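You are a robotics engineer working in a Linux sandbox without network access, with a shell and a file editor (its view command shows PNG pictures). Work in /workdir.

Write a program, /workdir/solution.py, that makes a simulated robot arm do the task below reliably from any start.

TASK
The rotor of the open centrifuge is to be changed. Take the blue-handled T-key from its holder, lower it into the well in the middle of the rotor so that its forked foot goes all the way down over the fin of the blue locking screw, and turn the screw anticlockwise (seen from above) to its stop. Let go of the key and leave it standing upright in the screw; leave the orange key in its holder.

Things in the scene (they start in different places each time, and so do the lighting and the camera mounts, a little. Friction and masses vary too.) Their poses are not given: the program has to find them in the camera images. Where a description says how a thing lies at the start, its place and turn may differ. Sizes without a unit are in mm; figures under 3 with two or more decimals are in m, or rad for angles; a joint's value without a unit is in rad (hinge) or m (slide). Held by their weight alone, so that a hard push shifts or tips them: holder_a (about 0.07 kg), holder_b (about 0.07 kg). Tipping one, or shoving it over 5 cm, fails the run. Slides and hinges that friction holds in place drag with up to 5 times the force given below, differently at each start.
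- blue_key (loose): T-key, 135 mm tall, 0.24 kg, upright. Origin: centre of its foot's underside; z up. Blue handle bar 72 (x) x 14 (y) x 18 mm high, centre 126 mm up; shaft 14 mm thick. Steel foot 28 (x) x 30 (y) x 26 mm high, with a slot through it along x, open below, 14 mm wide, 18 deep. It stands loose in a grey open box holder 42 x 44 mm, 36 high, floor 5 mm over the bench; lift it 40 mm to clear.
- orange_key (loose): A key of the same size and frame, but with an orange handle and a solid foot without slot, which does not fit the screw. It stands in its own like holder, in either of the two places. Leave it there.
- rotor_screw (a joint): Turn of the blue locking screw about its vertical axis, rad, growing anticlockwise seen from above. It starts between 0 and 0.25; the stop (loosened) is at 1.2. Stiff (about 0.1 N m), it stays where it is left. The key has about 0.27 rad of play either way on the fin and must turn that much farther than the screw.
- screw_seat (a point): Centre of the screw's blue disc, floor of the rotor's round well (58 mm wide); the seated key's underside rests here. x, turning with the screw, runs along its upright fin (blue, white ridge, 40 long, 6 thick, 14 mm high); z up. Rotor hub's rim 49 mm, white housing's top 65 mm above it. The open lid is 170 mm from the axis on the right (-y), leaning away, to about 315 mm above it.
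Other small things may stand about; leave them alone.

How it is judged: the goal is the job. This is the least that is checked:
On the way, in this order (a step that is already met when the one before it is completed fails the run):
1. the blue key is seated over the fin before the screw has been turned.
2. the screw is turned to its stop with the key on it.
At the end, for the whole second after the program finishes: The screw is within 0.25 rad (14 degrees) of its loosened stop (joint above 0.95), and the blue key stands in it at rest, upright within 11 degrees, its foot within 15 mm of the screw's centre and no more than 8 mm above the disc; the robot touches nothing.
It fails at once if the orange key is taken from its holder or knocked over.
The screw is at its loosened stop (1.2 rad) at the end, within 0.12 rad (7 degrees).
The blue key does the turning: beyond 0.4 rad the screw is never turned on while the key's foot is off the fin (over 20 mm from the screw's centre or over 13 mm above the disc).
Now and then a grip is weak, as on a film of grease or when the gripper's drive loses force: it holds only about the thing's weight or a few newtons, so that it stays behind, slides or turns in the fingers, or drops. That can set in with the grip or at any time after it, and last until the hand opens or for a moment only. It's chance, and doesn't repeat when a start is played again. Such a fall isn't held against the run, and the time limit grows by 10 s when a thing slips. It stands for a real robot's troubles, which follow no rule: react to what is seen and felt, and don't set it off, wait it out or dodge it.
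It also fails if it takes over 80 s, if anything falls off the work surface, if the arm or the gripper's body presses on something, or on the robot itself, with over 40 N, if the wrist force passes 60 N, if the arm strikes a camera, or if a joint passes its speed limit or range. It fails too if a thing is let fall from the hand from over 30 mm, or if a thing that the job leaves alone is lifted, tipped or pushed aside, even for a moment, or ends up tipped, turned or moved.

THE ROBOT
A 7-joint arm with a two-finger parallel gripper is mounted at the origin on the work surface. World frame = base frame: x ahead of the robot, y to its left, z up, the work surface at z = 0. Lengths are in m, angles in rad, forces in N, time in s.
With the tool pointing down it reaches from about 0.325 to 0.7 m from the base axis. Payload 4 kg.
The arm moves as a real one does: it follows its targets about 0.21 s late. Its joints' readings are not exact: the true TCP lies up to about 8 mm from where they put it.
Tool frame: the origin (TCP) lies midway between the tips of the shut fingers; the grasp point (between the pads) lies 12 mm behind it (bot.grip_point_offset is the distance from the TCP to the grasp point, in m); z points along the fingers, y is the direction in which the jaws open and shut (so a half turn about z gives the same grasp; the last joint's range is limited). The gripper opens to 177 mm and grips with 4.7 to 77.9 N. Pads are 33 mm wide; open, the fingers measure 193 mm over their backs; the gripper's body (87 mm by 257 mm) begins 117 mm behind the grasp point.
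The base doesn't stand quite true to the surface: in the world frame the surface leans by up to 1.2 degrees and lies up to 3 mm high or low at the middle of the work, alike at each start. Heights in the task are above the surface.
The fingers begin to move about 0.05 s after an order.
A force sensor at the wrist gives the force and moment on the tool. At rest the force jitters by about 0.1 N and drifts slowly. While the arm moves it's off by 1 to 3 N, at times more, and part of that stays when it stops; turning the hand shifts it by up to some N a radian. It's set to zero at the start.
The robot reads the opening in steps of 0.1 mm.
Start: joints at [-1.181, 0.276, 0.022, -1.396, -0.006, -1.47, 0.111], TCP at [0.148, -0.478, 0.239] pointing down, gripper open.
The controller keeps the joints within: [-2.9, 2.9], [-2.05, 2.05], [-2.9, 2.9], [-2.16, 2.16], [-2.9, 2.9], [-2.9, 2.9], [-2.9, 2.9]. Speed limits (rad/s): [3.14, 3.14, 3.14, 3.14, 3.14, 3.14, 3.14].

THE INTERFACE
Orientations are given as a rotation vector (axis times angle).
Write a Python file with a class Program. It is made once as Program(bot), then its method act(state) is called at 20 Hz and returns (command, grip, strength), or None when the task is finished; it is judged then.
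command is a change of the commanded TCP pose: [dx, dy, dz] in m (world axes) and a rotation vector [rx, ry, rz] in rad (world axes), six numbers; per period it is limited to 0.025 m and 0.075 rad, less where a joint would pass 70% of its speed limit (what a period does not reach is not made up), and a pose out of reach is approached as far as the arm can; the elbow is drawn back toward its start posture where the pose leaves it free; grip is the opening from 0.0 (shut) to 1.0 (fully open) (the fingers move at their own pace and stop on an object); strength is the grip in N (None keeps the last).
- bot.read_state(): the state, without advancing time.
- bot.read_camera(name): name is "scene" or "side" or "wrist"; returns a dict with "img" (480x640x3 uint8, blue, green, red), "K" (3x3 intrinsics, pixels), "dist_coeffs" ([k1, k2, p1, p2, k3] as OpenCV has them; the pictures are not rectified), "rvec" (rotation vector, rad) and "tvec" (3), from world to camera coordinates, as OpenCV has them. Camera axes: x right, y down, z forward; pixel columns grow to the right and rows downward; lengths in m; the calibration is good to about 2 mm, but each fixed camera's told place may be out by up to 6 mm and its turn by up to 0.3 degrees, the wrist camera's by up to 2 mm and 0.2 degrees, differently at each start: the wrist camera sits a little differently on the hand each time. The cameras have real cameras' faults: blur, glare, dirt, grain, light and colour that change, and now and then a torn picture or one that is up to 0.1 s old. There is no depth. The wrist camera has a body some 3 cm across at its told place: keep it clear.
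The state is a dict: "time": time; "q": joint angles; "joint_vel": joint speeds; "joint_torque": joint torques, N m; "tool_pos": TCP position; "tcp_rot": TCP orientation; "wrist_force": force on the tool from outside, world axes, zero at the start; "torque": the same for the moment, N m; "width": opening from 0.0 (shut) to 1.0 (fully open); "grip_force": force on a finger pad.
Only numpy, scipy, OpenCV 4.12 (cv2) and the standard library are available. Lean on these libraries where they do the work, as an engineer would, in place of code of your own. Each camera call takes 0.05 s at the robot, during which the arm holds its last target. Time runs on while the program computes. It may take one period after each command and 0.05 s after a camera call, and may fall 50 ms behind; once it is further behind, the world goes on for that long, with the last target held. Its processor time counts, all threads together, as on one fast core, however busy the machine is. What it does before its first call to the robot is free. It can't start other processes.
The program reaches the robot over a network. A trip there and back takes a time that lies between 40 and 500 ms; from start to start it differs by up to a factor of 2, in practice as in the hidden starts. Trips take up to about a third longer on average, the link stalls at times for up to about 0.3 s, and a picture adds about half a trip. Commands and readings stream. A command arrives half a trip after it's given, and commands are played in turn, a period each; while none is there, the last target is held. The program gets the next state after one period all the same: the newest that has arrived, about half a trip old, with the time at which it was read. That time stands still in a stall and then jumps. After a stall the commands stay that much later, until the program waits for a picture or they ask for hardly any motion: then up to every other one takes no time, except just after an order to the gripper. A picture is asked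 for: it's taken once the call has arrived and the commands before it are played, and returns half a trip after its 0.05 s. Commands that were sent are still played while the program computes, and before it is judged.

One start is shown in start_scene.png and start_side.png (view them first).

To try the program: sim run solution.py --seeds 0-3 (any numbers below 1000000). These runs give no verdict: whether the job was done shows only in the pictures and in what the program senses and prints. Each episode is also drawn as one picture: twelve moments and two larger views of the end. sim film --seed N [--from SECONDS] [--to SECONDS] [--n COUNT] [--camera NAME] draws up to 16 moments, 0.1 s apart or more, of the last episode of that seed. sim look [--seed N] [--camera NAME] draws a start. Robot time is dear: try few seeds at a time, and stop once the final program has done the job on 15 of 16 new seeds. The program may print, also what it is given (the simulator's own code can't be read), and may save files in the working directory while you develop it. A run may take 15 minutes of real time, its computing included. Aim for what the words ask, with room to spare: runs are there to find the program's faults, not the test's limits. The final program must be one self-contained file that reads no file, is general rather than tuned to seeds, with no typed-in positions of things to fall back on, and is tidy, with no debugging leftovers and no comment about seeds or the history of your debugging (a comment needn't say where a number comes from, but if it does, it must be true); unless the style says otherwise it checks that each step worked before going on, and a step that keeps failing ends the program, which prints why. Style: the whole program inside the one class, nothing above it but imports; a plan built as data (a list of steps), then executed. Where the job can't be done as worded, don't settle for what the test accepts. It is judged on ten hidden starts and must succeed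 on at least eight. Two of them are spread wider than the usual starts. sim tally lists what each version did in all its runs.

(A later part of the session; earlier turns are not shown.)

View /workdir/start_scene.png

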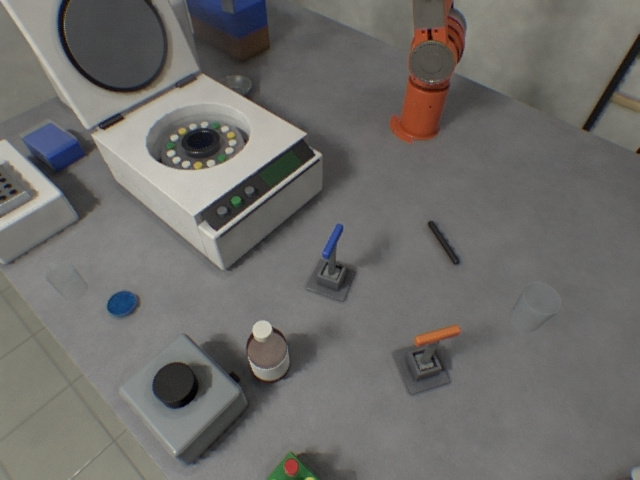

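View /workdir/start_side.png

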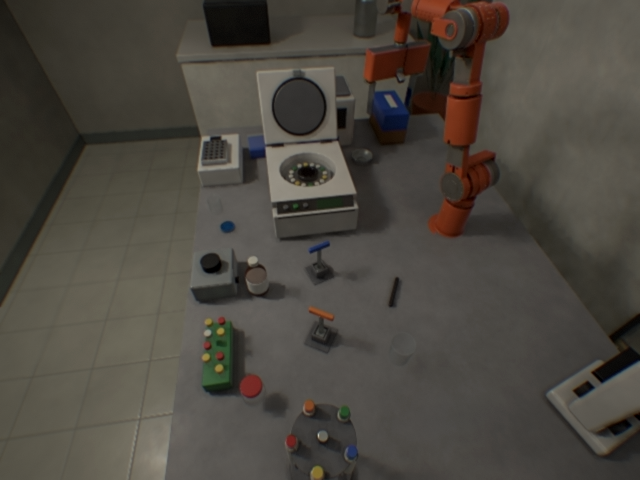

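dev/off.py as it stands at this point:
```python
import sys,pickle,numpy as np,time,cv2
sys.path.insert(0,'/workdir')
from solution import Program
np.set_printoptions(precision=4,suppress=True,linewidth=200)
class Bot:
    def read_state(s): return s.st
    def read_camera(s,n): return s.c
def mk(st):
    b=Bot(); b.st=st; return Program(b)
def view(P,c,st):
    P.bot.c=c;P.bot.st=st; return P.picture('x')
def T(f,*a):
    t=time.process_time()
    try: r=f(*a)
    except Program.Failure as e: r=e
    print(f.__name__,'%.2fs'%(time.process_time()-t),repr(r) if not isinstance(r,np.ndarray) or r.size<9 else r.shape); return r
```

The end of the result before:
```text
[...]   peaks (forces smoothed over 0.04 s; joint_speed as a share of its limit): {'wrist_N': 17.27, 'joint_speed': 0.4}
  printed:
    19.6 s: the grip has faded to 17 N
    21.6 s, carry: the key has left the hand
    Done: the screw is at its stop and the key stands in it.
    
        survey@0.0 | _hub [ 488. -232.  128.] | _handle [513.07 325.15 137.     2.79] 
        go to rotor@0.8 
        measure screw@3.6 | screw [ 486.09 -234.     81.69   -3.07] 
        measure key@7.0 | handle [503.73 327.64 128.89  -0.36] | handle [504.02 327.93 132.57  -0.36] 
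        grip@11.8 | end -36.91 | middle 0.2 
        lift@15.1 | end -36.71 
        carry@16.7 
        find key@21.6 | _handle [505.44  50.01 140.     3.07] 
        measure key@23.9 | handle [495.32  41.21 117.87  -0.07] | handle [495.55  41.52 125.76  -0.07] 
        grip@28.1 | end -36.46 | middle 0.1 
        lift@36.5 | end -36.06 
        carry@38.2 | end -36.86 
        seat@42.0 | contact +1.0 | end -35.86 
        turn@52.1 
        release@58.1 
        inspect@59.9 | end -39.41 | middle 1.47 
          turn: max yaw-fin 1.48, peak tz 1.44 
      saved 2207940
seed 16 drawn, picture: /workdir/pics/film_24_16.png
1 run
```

```bash
cd /workdir; cat solution.py; awk 'length>110{print FILENAME": "FNR" "length}' solution.py
```

```text
from collections import Counter, deque, namedtuple

import cv2
import numpy as np
from scipy.ndimage import gaussian_filter1d
from scipy.optimize import approx_fprime, least_squares
from scipy.spatial.transform import Rotation


class Program:
    """Loosens the centrifuge's rotor screw with the blue T-key.

    The fixed cameras find the rotor and the key roughly, the wrist camera measures
    them, and the wrist's force and torque tell when the key is seated and when the
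    screw is at its stop. Steps and motions are generators that yield one command
    per period. Lengths are in m, angles in rad, forces in N.
    """

    class Failure(Exception):
        """A step's check failed; `resume` may name the step to go on with."""

        def __init__(self, reason, resume=None):
            super().__init__(reason)
            self.resume = resume

    Step = namedtuple("Step", "name action on_failure tries")
    View = namedtuple("View", "img K R t tool_pos tool_rot")
    Pose = namedtuple("Pose", "pos yaw")

    PERIOD = 0.05
    UP = np.array([0.0, 0.0, 1.0])
    HOLD = np.zeros(6)

    # The key; heights are above its foot.
    HANDLE_SIZE = np.array([0.072, 0.014, 0.018])
    HANDLE_ROUNDING = 0.003
    HANDLE_TOP = 0.006      # from its centre up to where the rounding begins
    HANDLE_HEIGHT = 0.126
    HOLDER_FLOOR = 0.005

    # The centrifuge; heights are above the screw's disc unless named otherwise.
    FIN_LENGTH, FIN_HEIGHT = 0.040, 0.014
    RIM_HEIGHT, HOUSING_HEIGHT, LID_HEIGHT = 0.049, 0.065, 0.315
    HUB_RADIUS = 0.041
    RIM_OVER_BENCH = (0.122, 0.14)
    CAPS, CAP_RING_RADIUS, CAP_HEIGHT = 16, 0.067, 0.035
    PLAY = 0.27
    SCREW_TRAVEL = (0.95, 1.2)

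    # The robot.
    REACH = (0.28, 0.78)
    FULL_OPENING, OPENING = 0.177, 0.046
    STRENGTH, FULL_STRENGTH = 50.0, 77.0
    GRIP_DEPTH = 0.034      # of the handle's centre behind the fingertips
    SLIP = 0.004            # a larger slide of the key in the fingers counts as a slip

    def __init__(self, bot):
        cv2.setNumThreads(1)
        self.bot = bot
        self.plan = [
            self.Step("survey", self.survey, "survey", 4),
            self.Step("go to rotor", self.go_to_rotor, "go to rotor", 1),
            self.Step("measure screw", self.measure_screw, "measure screw", 4),
            self.Step("measure key", self.measure_key, "find key", 4),
            self.Step("grip", self.grip_key, "back off", 4),
            self.Step("lift", self.lift_key, "put back", 4),
            self.Step("carry", self.carry_key, "carry", 4),
            self.Step("seat", self.seat_key, "seat", 5),
            self.Step("turn", self.turn_screw, "regrip", 5),
            self.Step("release", self.release_key, "release", 2),
            self.Step("inspect", self.inspect, "inspect", 3),
        ]
        self.repairs = [
            self.Step("put back", self.put_back, "back off", 3),
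            self.Step("back off", self.back_off, "back off", 2),
            self.Step("find key", self.find_key, "find key", 3),
            self.Step("regrip", self.regrip, "find key", 4),
        ]
        self.failures = Counter()
        self.state = bot.read_state()
        self.recent = deque(maxlen=4)
        self.target_pos = np.array(self.state["tool_pos"])
        self.target_rot = self.tool_rot()
        self.looks = 0
        self.opening = self.OPENING
        self.seat = None            # Pose of the screw's disc, yaw along the unturned fin
        self.key = None             # Pose of the standing handle's centre, yaw along the bar
        self.held = None            # the held handle's centre in the tool frame
        self.held_end = None        # tool x of its far end when it was gripped
        self.gripping = False
        self.slipped = False        # the present grip has faded or let the key slide
        self.commands = self.execute()

    def act(self, state):
        self.state = state
        self.recent.append(state)
        if self.gripping and not self.slipped and state["grip_force"] < 0.5 * self.STRENGTH:
            print(f"{state['time']:.1f} s: the grip has faded to {state['grip_force']:.0f} N")
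            self.slipped = True
        command = next(self.commands, None)
        if command is None:
            return None
        strength = self.FULL_STRENGTH if self.slipped else self.STRENGTH
        return command, self.opening / self.FULL_OPENING, strength

    def execute(self):
        """Runs the plan. A step returns nothing to go on in order, or the next step's name."""
        steps = {step.name: step for step in self.plan + self.repairs}
        following = {a.name: b.name for a, b in zip(self.plan, self.plan[1:])}
        name = self.plan[0].name
        while name:
            step = steps[name]
            try:
                name = (yield from step.action()) or following.get(name)
            except self.Failure as failure:
                self.failures[name] += 1
                print(f"{self.state['time']:.1f} s, {name}: {failure}")
                if self.failures[name] >= step.tries:
                    print(f"Giving up: step '{name}' keeps failing.")
                    return
                name = failure.resume or step.on_failure
        print("Done: the screw is at its stop and the key stands in it.")

    def require(self, condition, reason, resume=None):
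        if not condition:
            raise self.Failure(reason, resume)

    # ------------------------------------------------------------------ steps

    def survey(self):
        """Finds the rotor and the blue key in the fixed cameras."""
        yield self.HOLD
        views = self.overviews()
        self.seat = self.Pose(self.spot_hub(views) - self.RIM_HEIGHT * self.UP, 0.0)
        self.key = self.spot_handle(
            views, self.HOLDER_FLOOR + self.HANDLE_HEIGHT + np.array([-0.006, 0, 0.006]),
            lambda places: self.apart(places, self.seat.pos) > 0.15)

    def go_to_rotor(self):
        """Rises and swings over the lid's top edge, close to the base."""
        height = (self.seat.pos[2] + self.LID_HEIGHT + 0.055) * self.UP
        start, goal = self.azimuth(self.target_pos), self.azimuth(self.seat.pos)
        yield from self.move(0.46 * self.heading(start) + height, self.down(start), 0.35)
        yield from self.move(0.40 * self.heading(goal) + height, self.down(0.0), 0.35)
        self.require(np.linalg.norm(self.state["wrist_force"]) < 25, "the hand has struck something")

    def measure_screw(self):
        """Finds the fin with the wrist camera, then measures the screw lined up with it."""
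        aside = 0.012 * (0, 1, -1, 2)[self.failures["measure screw"]]
        yield from self.move(self.seat.pos + [-0.05, aside, 0.18], self.down(0.0))
        ridge = self.see_ridge((yield from self.look()), self.seat.pos + self.FIN_HEIGHT * self.UP, 0.055)
        yaw = self.nearest_yaw(ridge.yaw, 0.0)
        yield from self.move(ridge.pos + self.down(yaw).apply([-0.055, aside, -0.16]), self.down(yaw))
        seat = self.see_screw((yield from self.look()), ridge.pos)
        fin_yaw = self.nearest_yaw(seat.yaw, yaw)
        self.require(self.apart(seat.pos, ridge.pos) < 0.006 and abs(fin_yaw - yaw) < 0.1,
                     "the two views of the screw disagree")
        self.seat = self.Pose(seat.pos, fin_yaw)

    def measure_key(self):
        """Fits the handle to two wrist pictures, the second from right above it."""
        yaw = self.nearest_yaw(self.key.yaw, 0.5 * self.azimuth(self.key.pos))
        key, sightings = self.Pose(self.key.pos, yaw), []
        for back, height in ((0.075, 0.10), (0.0, 0.06)):
            yield from self.move(key.pos - back * self.heading(key.yaw) + height * self.UP,
                                 self.down(key.yaw))
            view = yield from self.look()
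            sightings.append((view, self.handle_contour(view, key)))
            key = self.fit_handle(sightings, key)
        self.key = key

    def grip_key(self):
        """Grips the handle and notes how it sits between the pads."""
        goal, rot = self.key.pos - self.GRIP_DEPTH * self.UP, self.down(self.key.yaw)
        if self.failures["carry"]:      # a dropped key may stand against something
            yield from self.move(self.key.pos + 0.02 * self.UP, rot, 0.15)
            yield from self.settle()
            _, height = yield from self.feel_down(goal[2] + 0.003, goal[2])
            self.require(height < self.key.pos[2] - 0.004, "the fingers cannot get round the handle")
        else:
            yield from self.move(goal, rot, 0.15)
        yield from self.settle()
        yield from self.close_hand()
        view = yield from self.look(0)
        self.held = view.tool_rot.inv().apply(self.key.pos - view.tool_pos) * [1, 0, 1]
        self.held_end = self.see_end(view, self.held)
        # The pads centre the handle, so an offset seen across it is the camera's own.
        self.held[1] = np.clip(self.see_middle(view, self.held, 1), -0.0025, 0.0025)

    def lift_key(self):
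        """Checks that the key follows the hand while its foot is still inside the holder."""
        yield from self.move(self.target_pos + 0.022 * self.UP, speed=0.08)
        view = yield from self.look()
        self.require_key()
        self.track_slide(view)
        self.require(not self.slipped, "the key slips in the fingers")

    def carry_key(self):
        """Brings the key above the well, high enough to clear the housing should it slide."""
        rot = self.down(self.seat.yaw)
        over = self.seat.pos + (self.HOUSING_HEIGHT + 0.045) * self.UP - rot.apply(self.foot_offset())
        yield from self.move([*self.target_pos[:2], over[2]], speed=0.15)
        self.require_key()
        yield from self.move(over, rot, 0.24)
        view = yield from self.look()
        self.require_key()
        self.track_slide(view)

    def seat_key(self):
        """Lowers the fork over the fin, by feel from the rim on, until the foot is on the disc."""
        rot = self.down(self.seat.yaw)
        aside = 0.003 * (0, 1, -1, 2, -2)[(self.failures["seat"] + self.failures["turn"]) % 5]
        seated = self.seat.pos - rot.apply(self.foot_offset() + [0, aside, 0])
        yield from self.move(seated + (self.RIM_HEIGHT + 0.008) * self.UP, rot, 0.1)
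        yield from self.settle()
        self.require_key()
        yield self.step(np.clip(seated - self.state["tool_pos"], -0.003, 0.003) * [1, 1, 0])
        touched, height = yield from self.feel_down(seated[2] - 0.01, seated[2] + self.FIN_HEIGHT + 0.004)
        self.require_key()
        self.track_slide(self.picture("wrist"))
        self.require(touched or self.slipped, "the foot was not felt to touch down")
        short = height - self.foot_offset()[2] - self.seat.pos[2]
        self.require(short < (0.8 if self.slipped else 0.6) * self.FIN_HEIGHT,
                     f"the foot stopped {1000 * short:.0f} mm above the disc")
        return "regrip" if self.slipped else None

    def turn_screw(self):
        """Turns anticlockwise until the torque shows the stop, then back into the play."""
        engaged = self.seat.yaw + self.PLAY
        earliest, latest = (engaged + travel for travel in self.SCREW_TRAVEL)
        yield from self.settle()
        zero, gap = self.state, self.gap()
        drags, felt = [], 0
        while felt < 2:
            yaw, target_yaw = self.yaw_of(self.tool_rot()), self.yaw_of(self.target_rot)
            torque = zero["torque"][2] - self.state["torque"][2]
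            felt = felt + 1 if torque > (max(np.median(drags), 0.2) if drags else 0.6) + 0.35 else 0
            if engaged + 0.15 < yaw < earliest - 0.15 and torque > 0.06:
                drags.append(torque)
            self.require_key()
            if self.gap() > gap + 0.003 or self.force_since(zero) > 30:
                yield from self.turn_back(yaw - 0.25)
                raise self.Failure("the key twists in the fingers or binds")
            self.require(yaw < latest + 0.25, "no stop was felt", "seat")
            rate, lead = (0.5, 0.4) if target_yaw < earliest - 0.06 else (0.17, 0.08)
            yield self.pivot(np.clip(yaw + lead - target_yaw, 0, rate * self.PERIOD))
        yield from self.turn_back(yaw - 0.2)
        self.require(yaw > earliest - 0.08, "the screw jammed before its stop")

    def release_key(self):
        yield from self.settle()
        yield from self.open_hand()
        yield from self.move(self.target_pos + 0.075 * self.UP, speed=0.15)

    def inspect(self):
        """Checks that the handle stands free, right above the screw."""
        view = yield from self.look()
        upright = view.tool_rot.inv().apply(self.seat.pos + self.HANDLE_HEIGHT * self.UP - view.tool_pos)
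        end = self.see_end(view, upright) + self.HANDLE_SIZE[0] / 2
        middle = self.see_middle(view, upright + [end - upright[0], 0, 0], -1)
        self.require(self.apart(np.array([end, middle]), upright) < 0.012,
                     "the key is not seen upright in the screw")

    # ---------------------------------------------------------------- repairs

    def put_back(self):
        """Stands a badly held key back on its holder's floor."""
        gripped = self.key.pos[2] - self.GRIP_DEPTH
        yield from self.feel_down(gripped + 0.003, gripped + 0.01)
        return "back off"

    def back_off(self):
        """Lets go and rises, for a fresh look at the key."""
        yield from self.open_hand()
        yield from self.move([*self.target_pos[:2], self.key.pos[2] + 0.06], speed=0.2)
        return "measure key"

    def find_key(self):
        """Looks for the key anywhere near the way from its last place to the screw."""
        yield from self.open_hand()
        yield from self.move([*self.target_pos[:2], self.seat.pos[2] + 0.25])
        yield from self.pause(8)
        start, goal = self.key.pos, self.seat.pos
        key = self.spot_handle(
            self.overviews(), np.arange(0.0, goal[2] + 0.21, 0.01),
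            lambda p: self.apart(p, start) + self.apart(p, goal) < self.apart(start, goal) + 0.25)
        height = key.pos[2] - self.HANDLE_HEIGHT
        if self.apart(key.pos, goal) < 0.03 and abs(height - goal[2]) < 0.025:
            yaw = self.nearest_yaw(key.yaw, self.seat.yaw + 0.6)
            yield from self.move([*goal[:2], self.target_pos[2]], self.down(yaw))
            self.held = np.array([0.0, 0.0, -self.GRIP_DEPTH])
            return "regrip"
        self.require(min(abs(height), abs(height - goal[2] - self.HOUSING_HEIGHT)) < 0.025,
                     "the key has fallen over, and this program cannot stand it up")
        self.key = key
        return "measure key"

    def regrip(self):
        """Takes a fresh grip on the key where it stands in the screw."""
        yield from self.settle()
        yield from self.open_hand()
        self.held = self.held * [1, 1, 0] - self.GRIP_DEPTH * self.UP
        yield from self.move(self.seat.pos - self.target_rot.apply(self.foot_offset()), speed=0.1)
< truncated lines 304-464 >
...view.R.T + view.t) @ view.K.T
        return pixels[..., :2] / pixels[..., 2:]

    @staticmethod
    def from_tool(view, points):
        return view.tool_pos + view.tool_rot.apply(points)

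    @staticmethod
    def top_view(view, image, corner, cell, shape):
        """`image` resampled on a level grid from `corner`: columns along x, rows along y."""
        grid = np.c_[view.R[:, :2] * cell, view.R @ corner + view.t]
        return cv2.warpPerspective(image, view.K @ grid, shape[::-1],
                                   flags=cv2.INTER_LINEAR | cv2.WARP_INVERSE_MAP)

    @staticmethod
    def bar_frame(x, y, yaw):
        """Distances along and across a bar through the origin."""
        return abs(x * np.cos(yaw) + y * np.sin(yaw)), abs(y * np.cos(yaw) - x * np.sin(yaw))

    def bar_pose(self, weights):
        """Centre (column, row), direction and length of a bar-shaped blob."""
        m = cv2.moments(weights.astype(np.float32))
        self.require(m["m00"] > 0, "nothing is seen there")
        variances, axes = np.linalg.eigh([[m["mu20"], m["mu11"]], [m["mu11"], m["mu02"]]])
        return (np.array([m["m10"], m["m01"]]) / m["m00"], self.azimuth(axes[:, 1]),
                np.sqrt(12 * variances[1] / m["m00"]))

    @staticmethod
    def blueness(view):
        """How much bluer each pixel is than the mostly grey picture, whatever the exposure."""
        chroma = np.log((view.img[..., 0] + 15) / (view.img[..., 2] + 15))
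        return cv2.GaussianBlur(chroma - np.median(chroma[:380:4, ::4]), (0, 0), 0.8)

    def solid_blue(self, view):
        """Blueness with the streaks that highlights leave along the handle closed."""
        return cv2.morphologyEx(self.blueness(view), cv2.MORPH_CLOSE, np.ones((3, 9), np.uint8))

    def sweep(self, views, images, heights, cell, respond, allowed):
        """The allowed place in reach where top views of both `images` respond most.

        Returns the place, its score and a patch of the top views centred on it.
        """
        inner, outer = self.REACH
        grid = np.dstack(np.meshgrid(np.arange(0, outer, cell), np.arange(-outer, outer, cell)))
        radius = np.linalg.norm(grid, axis=2)
        mask = (radius > inner) & (radius < outer) & allowed(grid)
        best = None
        for height in heights:
            tops = [self.top_view(view, image, np.r_[grid[0, 0], height], cell, mask.shape)
                    for view, image in zip(views, images)]
            first, second = (np.maximum(respond(top), 0) for top in tops)
            _, score, _, peak = cv2.minMaxLoc(np.sqrt(first * second) * mask)
            if best is None or score > best[1]:
                best = np.r_[grid[peak[::-1]], height], score, cv2.getRectSubPix(sum(tops), (23, 23), peak)
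        return best

    def spot_hub(self, views):
        """The centre of the hub's rim: a dark disc in the bright housing, ringed by tube caps."""
        cell, half = 0.004, 33
        y, x = cell * np.mgrid[-half:half + 1, -half:half + 1]
        radius, angle = np.hypot(x, y), np.arctan2(y, x)
        disc = np.interp(radius - self.HUB_RADIUS, [-0.008, 0.008, 0.06, 0.08], [-1.0, 0.3, 0.3, 0.6])
        ring = np.exp(-((radius - self.CAP_RING_RADIUS) / 0.008) ** 2)
        patterns = [disc, ring * np.cos(self.CAPS * angle), ring * np.sin(self.CAPS * angle)]

        def respond(top):
            detail = top - cv2.GaussianBlur(top, (0, 0), 2)
            dark, *caps = (
                cv2.matchTemplate(np.pad(image, half, "edge"), pattern.astype(np.float32), cv2.TM_CCOEFF_NORMED)
                for image, pattern in zip((top, detail, detail), patterns))
            return dark * cv2.dilate(np.hypot(*caps), np.ones((9, 9), np.uint8)) ** 0.5

        images = [np.sqrt(view.img.mean(axis=2)) for view in views]
        place, score, _ = self.sweep(views, images, np.linspace(*self.RIM_OVER_BENCH, 4), cell, respond,
                                     lambda places: True)
        self.require(score > 0.14, "the rotor is not seen")
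        return place

    def spot_handle(self, views, heights, allowed):
        """The rough pose of the handle: a lone blue bar of its size in both fixed cameras.

        Places on the lid's side of the rotor are left out, as the hand cannot go there.
        """
        cell, half = 0.005, 11
        y, x = cell * np.mgrid[-half:half + 1, -half:half + 1]
        bars = []
        for yaw in np.arange(0, np.pi, np.pi / 8):
            along, across = self.bar_frame(x, y, yaw)
            bar = (along < self.HANDLE_SIZE[0] / 2 + 0.003) * np.exp(-(across / 0.013) ** 2)
            bars.append(bar.astype(np.float32))

        def respond(top):
            padded = np.pad(top, half)
            shape = np.max([cv2.matchTemplate(padded, bar, cv2.TM_CCORR_NORMED) for bar in bars], axis=0)
            colour = np.minimum(cv2.GaussianBlur(top, (0, 0), 0.008 / cell) / 0.2, 1)
            return cv2.GaussianBlur(shape ** 2 * colour, (0, 0), 0.004 / cell)

        images = []
        for view in views:
            blue = np.clip(self.blueness(view) - 0.08, 0, 0.6)
            pads = self.from_tool(view, [[0, 0, -0.015], [0, 0, -0.055]])
            for other_blue in (*pads, self.seat.pos + self.RIM_HEIGHT * self.UP):
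                radius = 0.04 * view.K[0, 0] / (view.R @ other_blue + view.t)[2]
                cv2.circle(blue, self.project(view, other_blue).astype(int).tolist(), int(radius), 0, -1)
            images.append(blue)
        place, score, patch = self.sweep(views, images, heights, cell, respond,
                                         lambda p: allowed(p) & (p[..., 1] > self.seat.pos[1] - 0.04))
        self.require(score > 0.2, "the blue handle is not seen")
        centre, yaw, _ = self.bar_pose(np.maximum(patch - 0.4 * patch.max(), 0))
        return self.Pose(place + cell * np.r_[centre - len(patch) // 2, 0], yaw)

    def see_ridge(self, view, expected, search):
        """The pose of the fin's white ridge, within `search` of `expected` and level with it."""
        cell = 0.0005
        half = int((search + 0.023) / cell)
        corner = expected - [half * cell, half * cell, 0]
        red = self.top_view(view, np.log(view.img[..., 2] + 25), corner, cell, (2 * half + 1,) * 2)
        y, x = 2 * cell * np.mgrid[-21:22, -21:22]
        matches = []
        for yaw in np.arange(0, np.pi, 0.12):
            along, across = self.bar_frame(x, y, yaw)
            bar = np.clip((0.0035 - across) / 0.002, 0, 1) * (along < self.FIN_LENGTH / 2)
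            _, score, _, peak = cv2.minMaxLoc(
                cv2.matchTemplate(red[::2, ::2], bar.astype(np.float32), cv2.TM_CCOEFF_NORMED))
            matches.append((score, yaw, 2 * (peak[0] + 21), 2 * (peak[1] + 21)))
        score, yaw, *centre = max(matches)
        self.require(score > 0.4, "the fin is not seen")

        bright = cv2.morphologyEx(cv2.GaussianBlur(red, (0, 0), 1.0), cv2.MORPH_TOPHAT,
                                  cv2.getStructuringElement(cv2.MORPH_ELLIPSE, (25, 25)))
        rows, columns = np.indices(red.shape)
        for _ in range(2):
            along, across = self.bar_frame((columns - centre[0]) * cell, (rows - centre[1]) * cell, yaw)
            level = max(np.percentile(bright[(along < 0.017) & (across < 0.0015)], 30), 0.05)
            window = (along < 0.0225) & (across < 0.005)
            centre, yaw, length = self.bar_pose(np.clip(bright / level - 0.3, 0, 0.4) * window)
        self.require(length * cell > 0.55 * self.FIN_LENGTH, "too little of the fin is seen")
        return self.Pose(corner + cell * np.r_[centre, 0], yaw)

    def see_cap_ring(self, view, expected):
        """Centre and radius of the circle through the green and yellow caps, level with `expected`."""
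        cell, half = 0.0005, 170
        corner = expected - [half * cell, half * cell, 0]
        top = self.top_view(view, view.img, corner, cell, (2 * half + 1,) * 2)
        tint = cv2.GaussianBlur(np.log((top[..., 1] + 15) / (top[..., 0] + 15)), (0, 0), 1.5)
        tint = cv2.morphologyEx(np.maximum(tint - np.median(tint), 0), cv2.MORPH_TOPHAT, np.ones((45, 45), np.uint8))
        peaks = cv2.dilate(tint, np.ones((31, 31), np.uint8))
        mask = ((tint > 0.5 * peaks) & (peaks > 0.1)).astype(np.uint8)
        caps = []
        for blob in cv2.findContours(mask, cv2.RETR_EXTERNAL, cv2.CHAIN_APPROX_NONE)[0]:
            centre, radius = cv2.minEnclosingCircle(blob)
            if (0.006 < radius * cell < 0.0105 and cv2.contourArea(blob) > 0.8 * np.pi * radius ** 2
                    and abs(np.hypot(*np.subtract(centre, half)) * cell - self.CAP_RING_RADIUS) < 0.014):
                caps.append(self.bar_pose(cv2.drawContours(np.zeros_like(mask), [blob], 0, 1, -1))[0])
        self.require(len(caps) >= 3, "too few of the rotor's caps are seen")
        fit = least_squares(lambda p: np.linalg.norm(caps - p[:2], axis=1) - p[2],
                            [half, half, self.CAP_RING_RADIUS / cell], loss="soft_l1")
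        self.require(np.median(abs(fit.fun)) * cell < 0.001, "the rotor's caps are not seen in a ring")
        return corner + cell * np.r_[fit.x[:2], 0], cell * fit.x[2]

    def see_screw(self, view, expected_ridge):
        """The pose of the screw's disc: the ring of caps gives its place, the ridge its yaw."""
        camera = -view.R.T @ view.t
        ridge = self.see_ridge(view, expected_ridge, 0.012)
        centre, radius = self.see_cap_ring(view, ridge.pos + (self.CAP_HEIGHT - self.FIN_HEIGHT) * self.UP)
        pos = camera + (centre - camera) * self.CAP_RING_RADIUS / radius - self.CAP_HEIGHT * self.UP
        along, across = self.bar_frame(*(pos - ridge.pos)[:2], ridge.yaw)
        self.require(along < 0.008 and across < 0.003 and abs(pos[2] + self.FIN_HEIGHT - ridge.pos[2]) < 0.03,
                     "the fin is not seen in the middle of the caps")
        return self.Pose(pos, ridge.yaw)

    def handle_outline(self, view, key):
        """The outline in `view` of the handle's rounded top; from above its flanks look pale."""
        inner = self.HANDLE_SIZE / 2 - self.HANDLE_ROUNDING
        points = [(inner + self.HANDLE_ROUNDING * self.heading(angle)) * [x, y, -1]
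                  for x in (-1, 1) for y in (-1, 1) for angle in np.linspace(0, np.pi / 2, 4)]
        pixels = self.project(view, key.pos + self.down(key.yaw).apply(points))
        return cv2.convexHull(pixels.astype(np.float32))

    def handle_contour(self, view, expected):
        """Pixels round the handle-sized blue blob nearest to the expected handle."""
        blue = self.solid_blue(view)
        for side in (-1, 1):
            finger = [[x, side * (self.gap() / 2 + y), z]
                      for x in (-0.02, 0.02) for y in (-0.003, 0.03) for z in (0.003, -0.11)]
            pixels = self.project(view, self.from_tool(view, finger))
            cv2.fillConvexPoly(blue, cv2.convexHull(pixels.astype(np.int32)), 0)
        centre = self.project(view, expected.pos).tolist()
        level = np.percentile(cv2.getRectSubPix(blue, (100, 100), centre), 93)
        mask = cv2.morphologyEx((blue > max(0.42 * level, 0.08)).astype(np.uint8),
                                cv2.MORPH_OPEN, np.ones((3, 3), np.uint8))
        area = cv2.contourArea(self.handle_outline(view, expected))
        hulls = map(cv2.convexHull, cv2.findContours(mask, cv2.RETR_EXTERNAL, cv2.CHAIN_APPROX_SIMPLE)[0])
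        hulls = [hull for hull in hulls if 0.5 * area < cv2.contourArea(hull) < 2 * area]
        self.require(hulls, "the wrist camera does not see the handle")
        nearest = max(hulls, key=lambda hull: cv2.pointPolygonTest(hull, centre, True))
        drawn = cv2.polylines(np.zeros_like(mask), [nearest], True, 1)
        return cv2.findNonZero(drawn)[::3, 0].astype(float)

    def fit_handle(self, sightings, guess):
        """The pose of the upright handle whose outline fits the (view, contour) pairs."""
        def pose(p):
            return self.Pose(p[:3] / 1000, p[3] / 50)

        def misfit(p):
            """In pixels; p[4] is the margin that blur adds round the outline."""
            errors = [2 * p[4]]
            for view, contour in sightings:
                outline = self.handle_outline(view, pose(p))
                errors += [cv2.pointPolygonTest(outline, pixel, True) + p[4] for pixel in contour.tolist()]
            return np.array(errors)

        p = np.r_[1000 * guess.pos, 50 * guess.yaw, 0]
        for loss in ("linear", "cauchy"):
            p = least_squares(misfit, p, lambda q: approx_fprime(q, misfit, 0.05), loss=loss,
                              max_nfev=20, ftol=1e-3).x
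        self.require(np.percentile(abs(misfit(p)), 80) < 2.5 and np.linalg.norm(pose(p).pos - guess.pos) < 0.05,
                     "what the wrist camera sees is not an upright handle")
        return pose(p)

    def see_edge(self, view, starts, reach):
        """Where the handle's top ends on the way by `reach` from `starts` inside it (tool frame)."""
        blue = self.solid_blue(view)
        shares = np.arange(0, 1, 0.0002 / np.linalg.norm(reach))[:, None]
        edges = []
        for start in starts:
            points = start - self.HANDLE_TOP * self.UP + shares * reach
            pixels = self.project(view, self.from_tool(view, points)).astype(np.float32)
            profile = gaussian_filter1d(cv2.remap(blue, pixels[None], None, cv2.INTER_LINEAR)[0], 2)
            end = np.argmax(profile < np.clip(0.3 * np.median(profile[:20]), 0.08, 0.3))
            if end > 0:
                first = max(end - 20, 0)
                edges.append(points[first + np.argmin(np.gradient(profile)[first:end + 4])])
        self.require(edges, "the handle is not seen between the fingers")
        return np.median(edges, axis=0)

    def see_end(self, view, centre):
        """Tool x of the end, farther from the camera, of the handle expected at `centre`."""
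        return self.see_edge(view, centre + np.outer([-0.002, 0, 0.002], [0, 1, 0]), [-0.05, 0, 0])[0]

    def see_middle(self, view, centre, end):
        """Tool y of the handle expected at `centre`, near its +x (1) or -x (-1) end."""
        starts = centre + np.outer(self.HANDLE_SIZE[0] / 2 - np.array([0.005, 0.007, 0.009]), [end, 0, 0])
        return np.mean([self.see_edge(view, starts, [0, y, 0])[1] for y in (-0.016, 0.016)])

    def track_slide(self, view):
        """Updates `held` for a slide along the fingers, seen as a shift of the handle's end."""
        camera = view.tool_rot.inv().apply(-view.R.T @ view.t - view.tool_pos)
        depth = self.held[2] - self.HANDLE_TOP - camera[2]
        slide = depth * ((self.held_end - camera[0]) / (self.see_end(view, self.held) - camera[0]) - 1)
        if abs(slide) > self.SLIP:
            print(f"{self.state['time']:.1f} s: the key has slid {1000 * slide:.0f} mm in the fingers")
            self.held[2] += slide
            self.slipped = True
solution.py: 532 112
solution.py: 609 117
solution.py: 680 112
```

```bash
cd /workdir; cat > dev/t12.py <<'E'
from off import *
import glob
for f in sorted(glob.glob('d/r*.pkl')):
    S,L,C=pickle.load(open(f,'rb')); P=mk(S[0][3]); o=[]
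    for t,n,c,st in S:
        if n=='wrist' and t in('grip','lift','carry','seat') and .01<st['width']*.177<.016:
            v=view(P,c,st); b=P.solid_blue(v); pts=np.array([0,0,-.04])+np.arange(0,.05,.0002)[:,None]*[-1,0,0]
            pr=cv2.remap(b,P.project(v,P.from_tool(v,pts)).astype(np.float32)[None],None,1)[0]
            o.append('%s s%.2f min%.2f bg%.2f'%(t[0],np.median(pr[:20]),pr[:150].min(),pr[210:].max()))
    print(f[3:10],*o[:5],sep=' | ')
E
python3 dev/t12.py
```

```text
2189759 | g s0.74 min0.64 bg-0.02 | l s0.72 min0.72 bg-0.03 | c s0.86 min0.82 bg0.06
2189817 | g s0.30 min0.27 bg-0.01 | l s0.34 min0.29 bg-0.00 | c s0.37 min0.36 bg-0.02
2189904 | g s0.78 min0.76 bg0.01 | l s1.08 min0.85 bg0.01 | c s1.08 min0.89 bg0.02
2194563 | g s0.94 min0.65 bg-1.01 | l s0.94 min0.64 bg-0.97 | c s0.91 min0.88 bg-0.77
2194580 | g s0.55 min0.48 bg0.00 | l s0.52 min0.47 bg-0.00 | c s0.48 min0.45 bg0.02
2194582 | g s0.68 min0.52 bg-0.61 | l s0.70 min0.52 bg-0.63 | c s0.78 min0.61 bg-0.40
2194621 | g s0.87 min0.87 bg-0.03 | l s0.86 min0.85 bg-0.04 | c s1.24 min1.02 bg0.06
2195299 | g s0.40 min0.36 bg-0.00 | l s0.40 min0.37 bg-0.00 | c s0.39 min0.38 bg-0.00
2195302 | g s0.79 min0.72 bg-0.00 | l s0.79 min0.71 bg-0.00 | c s0.64 min0.62 bg0.03
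2197592 | g s0.74 min0.52 bg-0.01 | g s0.74 min0.52 bg-0.01 | l s0.77 min0.54 bg-0.01 | c s1.31 min0.91 bg0.01
2197884
2198419
2200229 | g s0.77 min0.54 bg-0.00 | l s0.77 min0.54 bg-0.01 | c s1.00 min0.84 bg-0.01
2201119 | g s0.99 min0.94 bg-0.02 | l s1.20 min0.98 bg-0.02 | c s1.03 min0.97 bg0.03
2201862 | g s1.22 min0.93 bg0.00 | l s1.21 min0.93 bg0.00 | c s1.09 min1.08 bg0.02
2203120 | g s1.09 min0.88 bg-0.00 | l s1.07 min0.89 bg-0.01 | g s1.09 min0.87 bg-0.01 | l s1.08 min0.88 bg-0.00 | c s0.92 min0.78 bg-0.04
2203702 | g s1.45 min0.98 bg-0.01 | l s1.48 min1.01 bg-0.02 | c s1.21 min1.19 bg0.07
2206919 | g s1.12 min0.90 bg0.00 | l s1.07 min0.90 bg-0.00 | c s1.05 min0.83 bg-0.04 | s s0.94 min-0.02 bg-0.02
2207940 | g s0.84 min0.77 bg0.00 | l s0.83 min0.72 bg0.00 | g s0.92 min0.89 bg-0.01 | l s0.96 min0.89 bg0.00 | c s0.61 min0.59 bg0.01
```

```bash
cd /workdir; python3 - <<'E'
s=open('solution.py').read()
def rep(a,b,n=1):
    global s
    assert s.count(a)==n,(a,s.count(a)); s=s.replace(a,b)
rep('''            dark, *caps = (
                cv2.matchTemplate(np.pad(image, half, "edge"), pattern.astype(np.float32), cv2.TM_CCOEFF_NORMED)
                for image, pattern in zip((top, detail, detail), patterns))''','''            dark, *caps = (cv2.matchTemplate(np.pad(image, half, "edge"), pattern, cv2.TM_CCOEFF_NORMED)
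                           for image, pattern in zip((top, detail, detail), patterns))''')
rep("patterns = [disc, ring * np.cos(self.CAPS * angle), ring * np.sin(self.CAPS * angle)]","patterns = np.float32([disc, ring * np.cos(self.CAPS * angle), ring * np.sin(self.CAPS * angle)])")
rep("cv2.MORPH_TOPHAT, np.ones((45, 45), np.uint8))","cv2.MORPH_TOPHAT,\n                                np.ones((45, 45), np.uint8))")
rep("< 2.5 and np.linalg.norm(pose","< 2.5\n                     and np.linalg.norm(pose")
rep('''            self.require(yaw < latest + 0.25, "no stop was felt", "seat")
''','''            self.require(yaw < latest + 0.25, "no stop was felt", "seat")
            self.require(self.state["time"] - zero["time"] < 15, "the hand does not turn on")
''')
rep('''            felt = felt + 1 if torque > (max(np.median(drags), 0.2) if drags else 0.6) + 0.35 else 0
''','''            drag = max(np.median(drags), 0.2) if drags else 0.6
            felt = felt + 1 if torque > drag + 0.35 else 0
''')
rep("    # The key; heights are above its foot.\n","    # The key and its holder.\n")
rep("HANDLE_HEIGHT = 0.126\n","HANDLE_HEIGHT = 0.126   # of its centre above the foot\n")
rep('''    def release_key(self):
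''','''    def release_key(self):
        """Lets go and rises clear of the handle."""
''')
open('solution.py','w').write(s)
E
md5sum solution.py; sim run solution.py --seeds 100-107
```

```text
8777c212046a549ba1687dfd5ac5939b  solution.py
seed 100: ran (39.27 s, 0.22 s of it while the program computed)
  peaks (forces smoothed over 0.04 s; joint_speed as a share of its limit): {'wrist_N': 16.64, 'joint_speed': 0.32}
  printed:
    Done: the screw is at its stop and the key stands in it.
seed 101: ran (52.71 s, 0.22 s of it while the program computed)
  peaks (forces smoothed over 0.04 s; joint_speed as a share of its limit): {'wrist_N': 15.87, 'joint_speed': 0.31}
  printed:
    14.8 s: the grip has faded to 19 N
    16.2 s, lift: the key slips in the fingers
    Done: the screw is at its stop and the key stands in it.
seed 102: ran (35.48 s, 0.2 s of it while the program computed)
  peaks (forces smoothed over 0.04 s; joint_speed as a share of its limit): {'wrist_N': 16.75, 'joint_speed': 0.31}
  printed:
    Done: the screw is at its stop and the key stands in it.
seed 103: ran (35.6 s, 0.2 s of it while the program computed)
  peaks (forces smoothed over 0.04 s; joint_speed as a share of its limit): {'wrist_N': 16.87, 'joint_speed': 0.31}
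  printed:
    Done: the screw is at its stop and the key stands in it.
seed 104: ran (38.08 s, 0.17 s of it while the program computed)
  peaks (forces smoothed over 0.04 s; joint_speed as a share of its limit): {'wrist_N': 16.36, 'joint_speed': 0.31}
  printed:
    Done: the screw is at its stop and the key stands in it.
seed 105: ran (36.83 s, 0.22 s of it while the program computed)
  peaks (forces smoothed over 0.04 s; joint_speed as a share of its limit): {'wrist_N': 16.25, 'joint_speed': 0.3}
  printed:
    Done: the screw is at its stop and the key stands in it.
seed 106: ran (38.29 s, 0.18 s of it while the program computed)
  peaks (forces smoothed over 0.04 s; joint_speed as a share of its limit): {'wrist_N': 14.79, 'joint_speed': 0.34}
  printed:
    Done: the screw is at its stop and the key stands in it.
seed 107: ran (48.74 s, 0.21 s of it while the program computed)
  peaks (forces smoothed over 0.04 s; joint_speed as a share of its limit): {'wrist_N': 15.22, 'joint_speed': 0.5}
  printed:
    14.2 s: the grip has faded to 13 N
    15.6 s, lift: the key slips in the fingers
    Done: the screw is at its stop and the key stands in it.
seed 100 drawn, picture: /workdir/pics/film_32_100.png
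seed 101 drawn, picture: /workdir/pics/film_32_101.png
seed 102 drawn, picture: /workdir/pics/film_32_102.png
seed 103 drawn, picture: /workdir/pics/film_32_103.png
seed 104 drawn, picture: /workdir/pics/film_32_104.png
seed 105 drawn, picture: /workdir/pics/film_32_105.png
seed 106 drawn, picture: /workdir/pics/film_32_106.png
seed 107 drawn, picture: /workdir/pics/film_32_107.png
8 run
```

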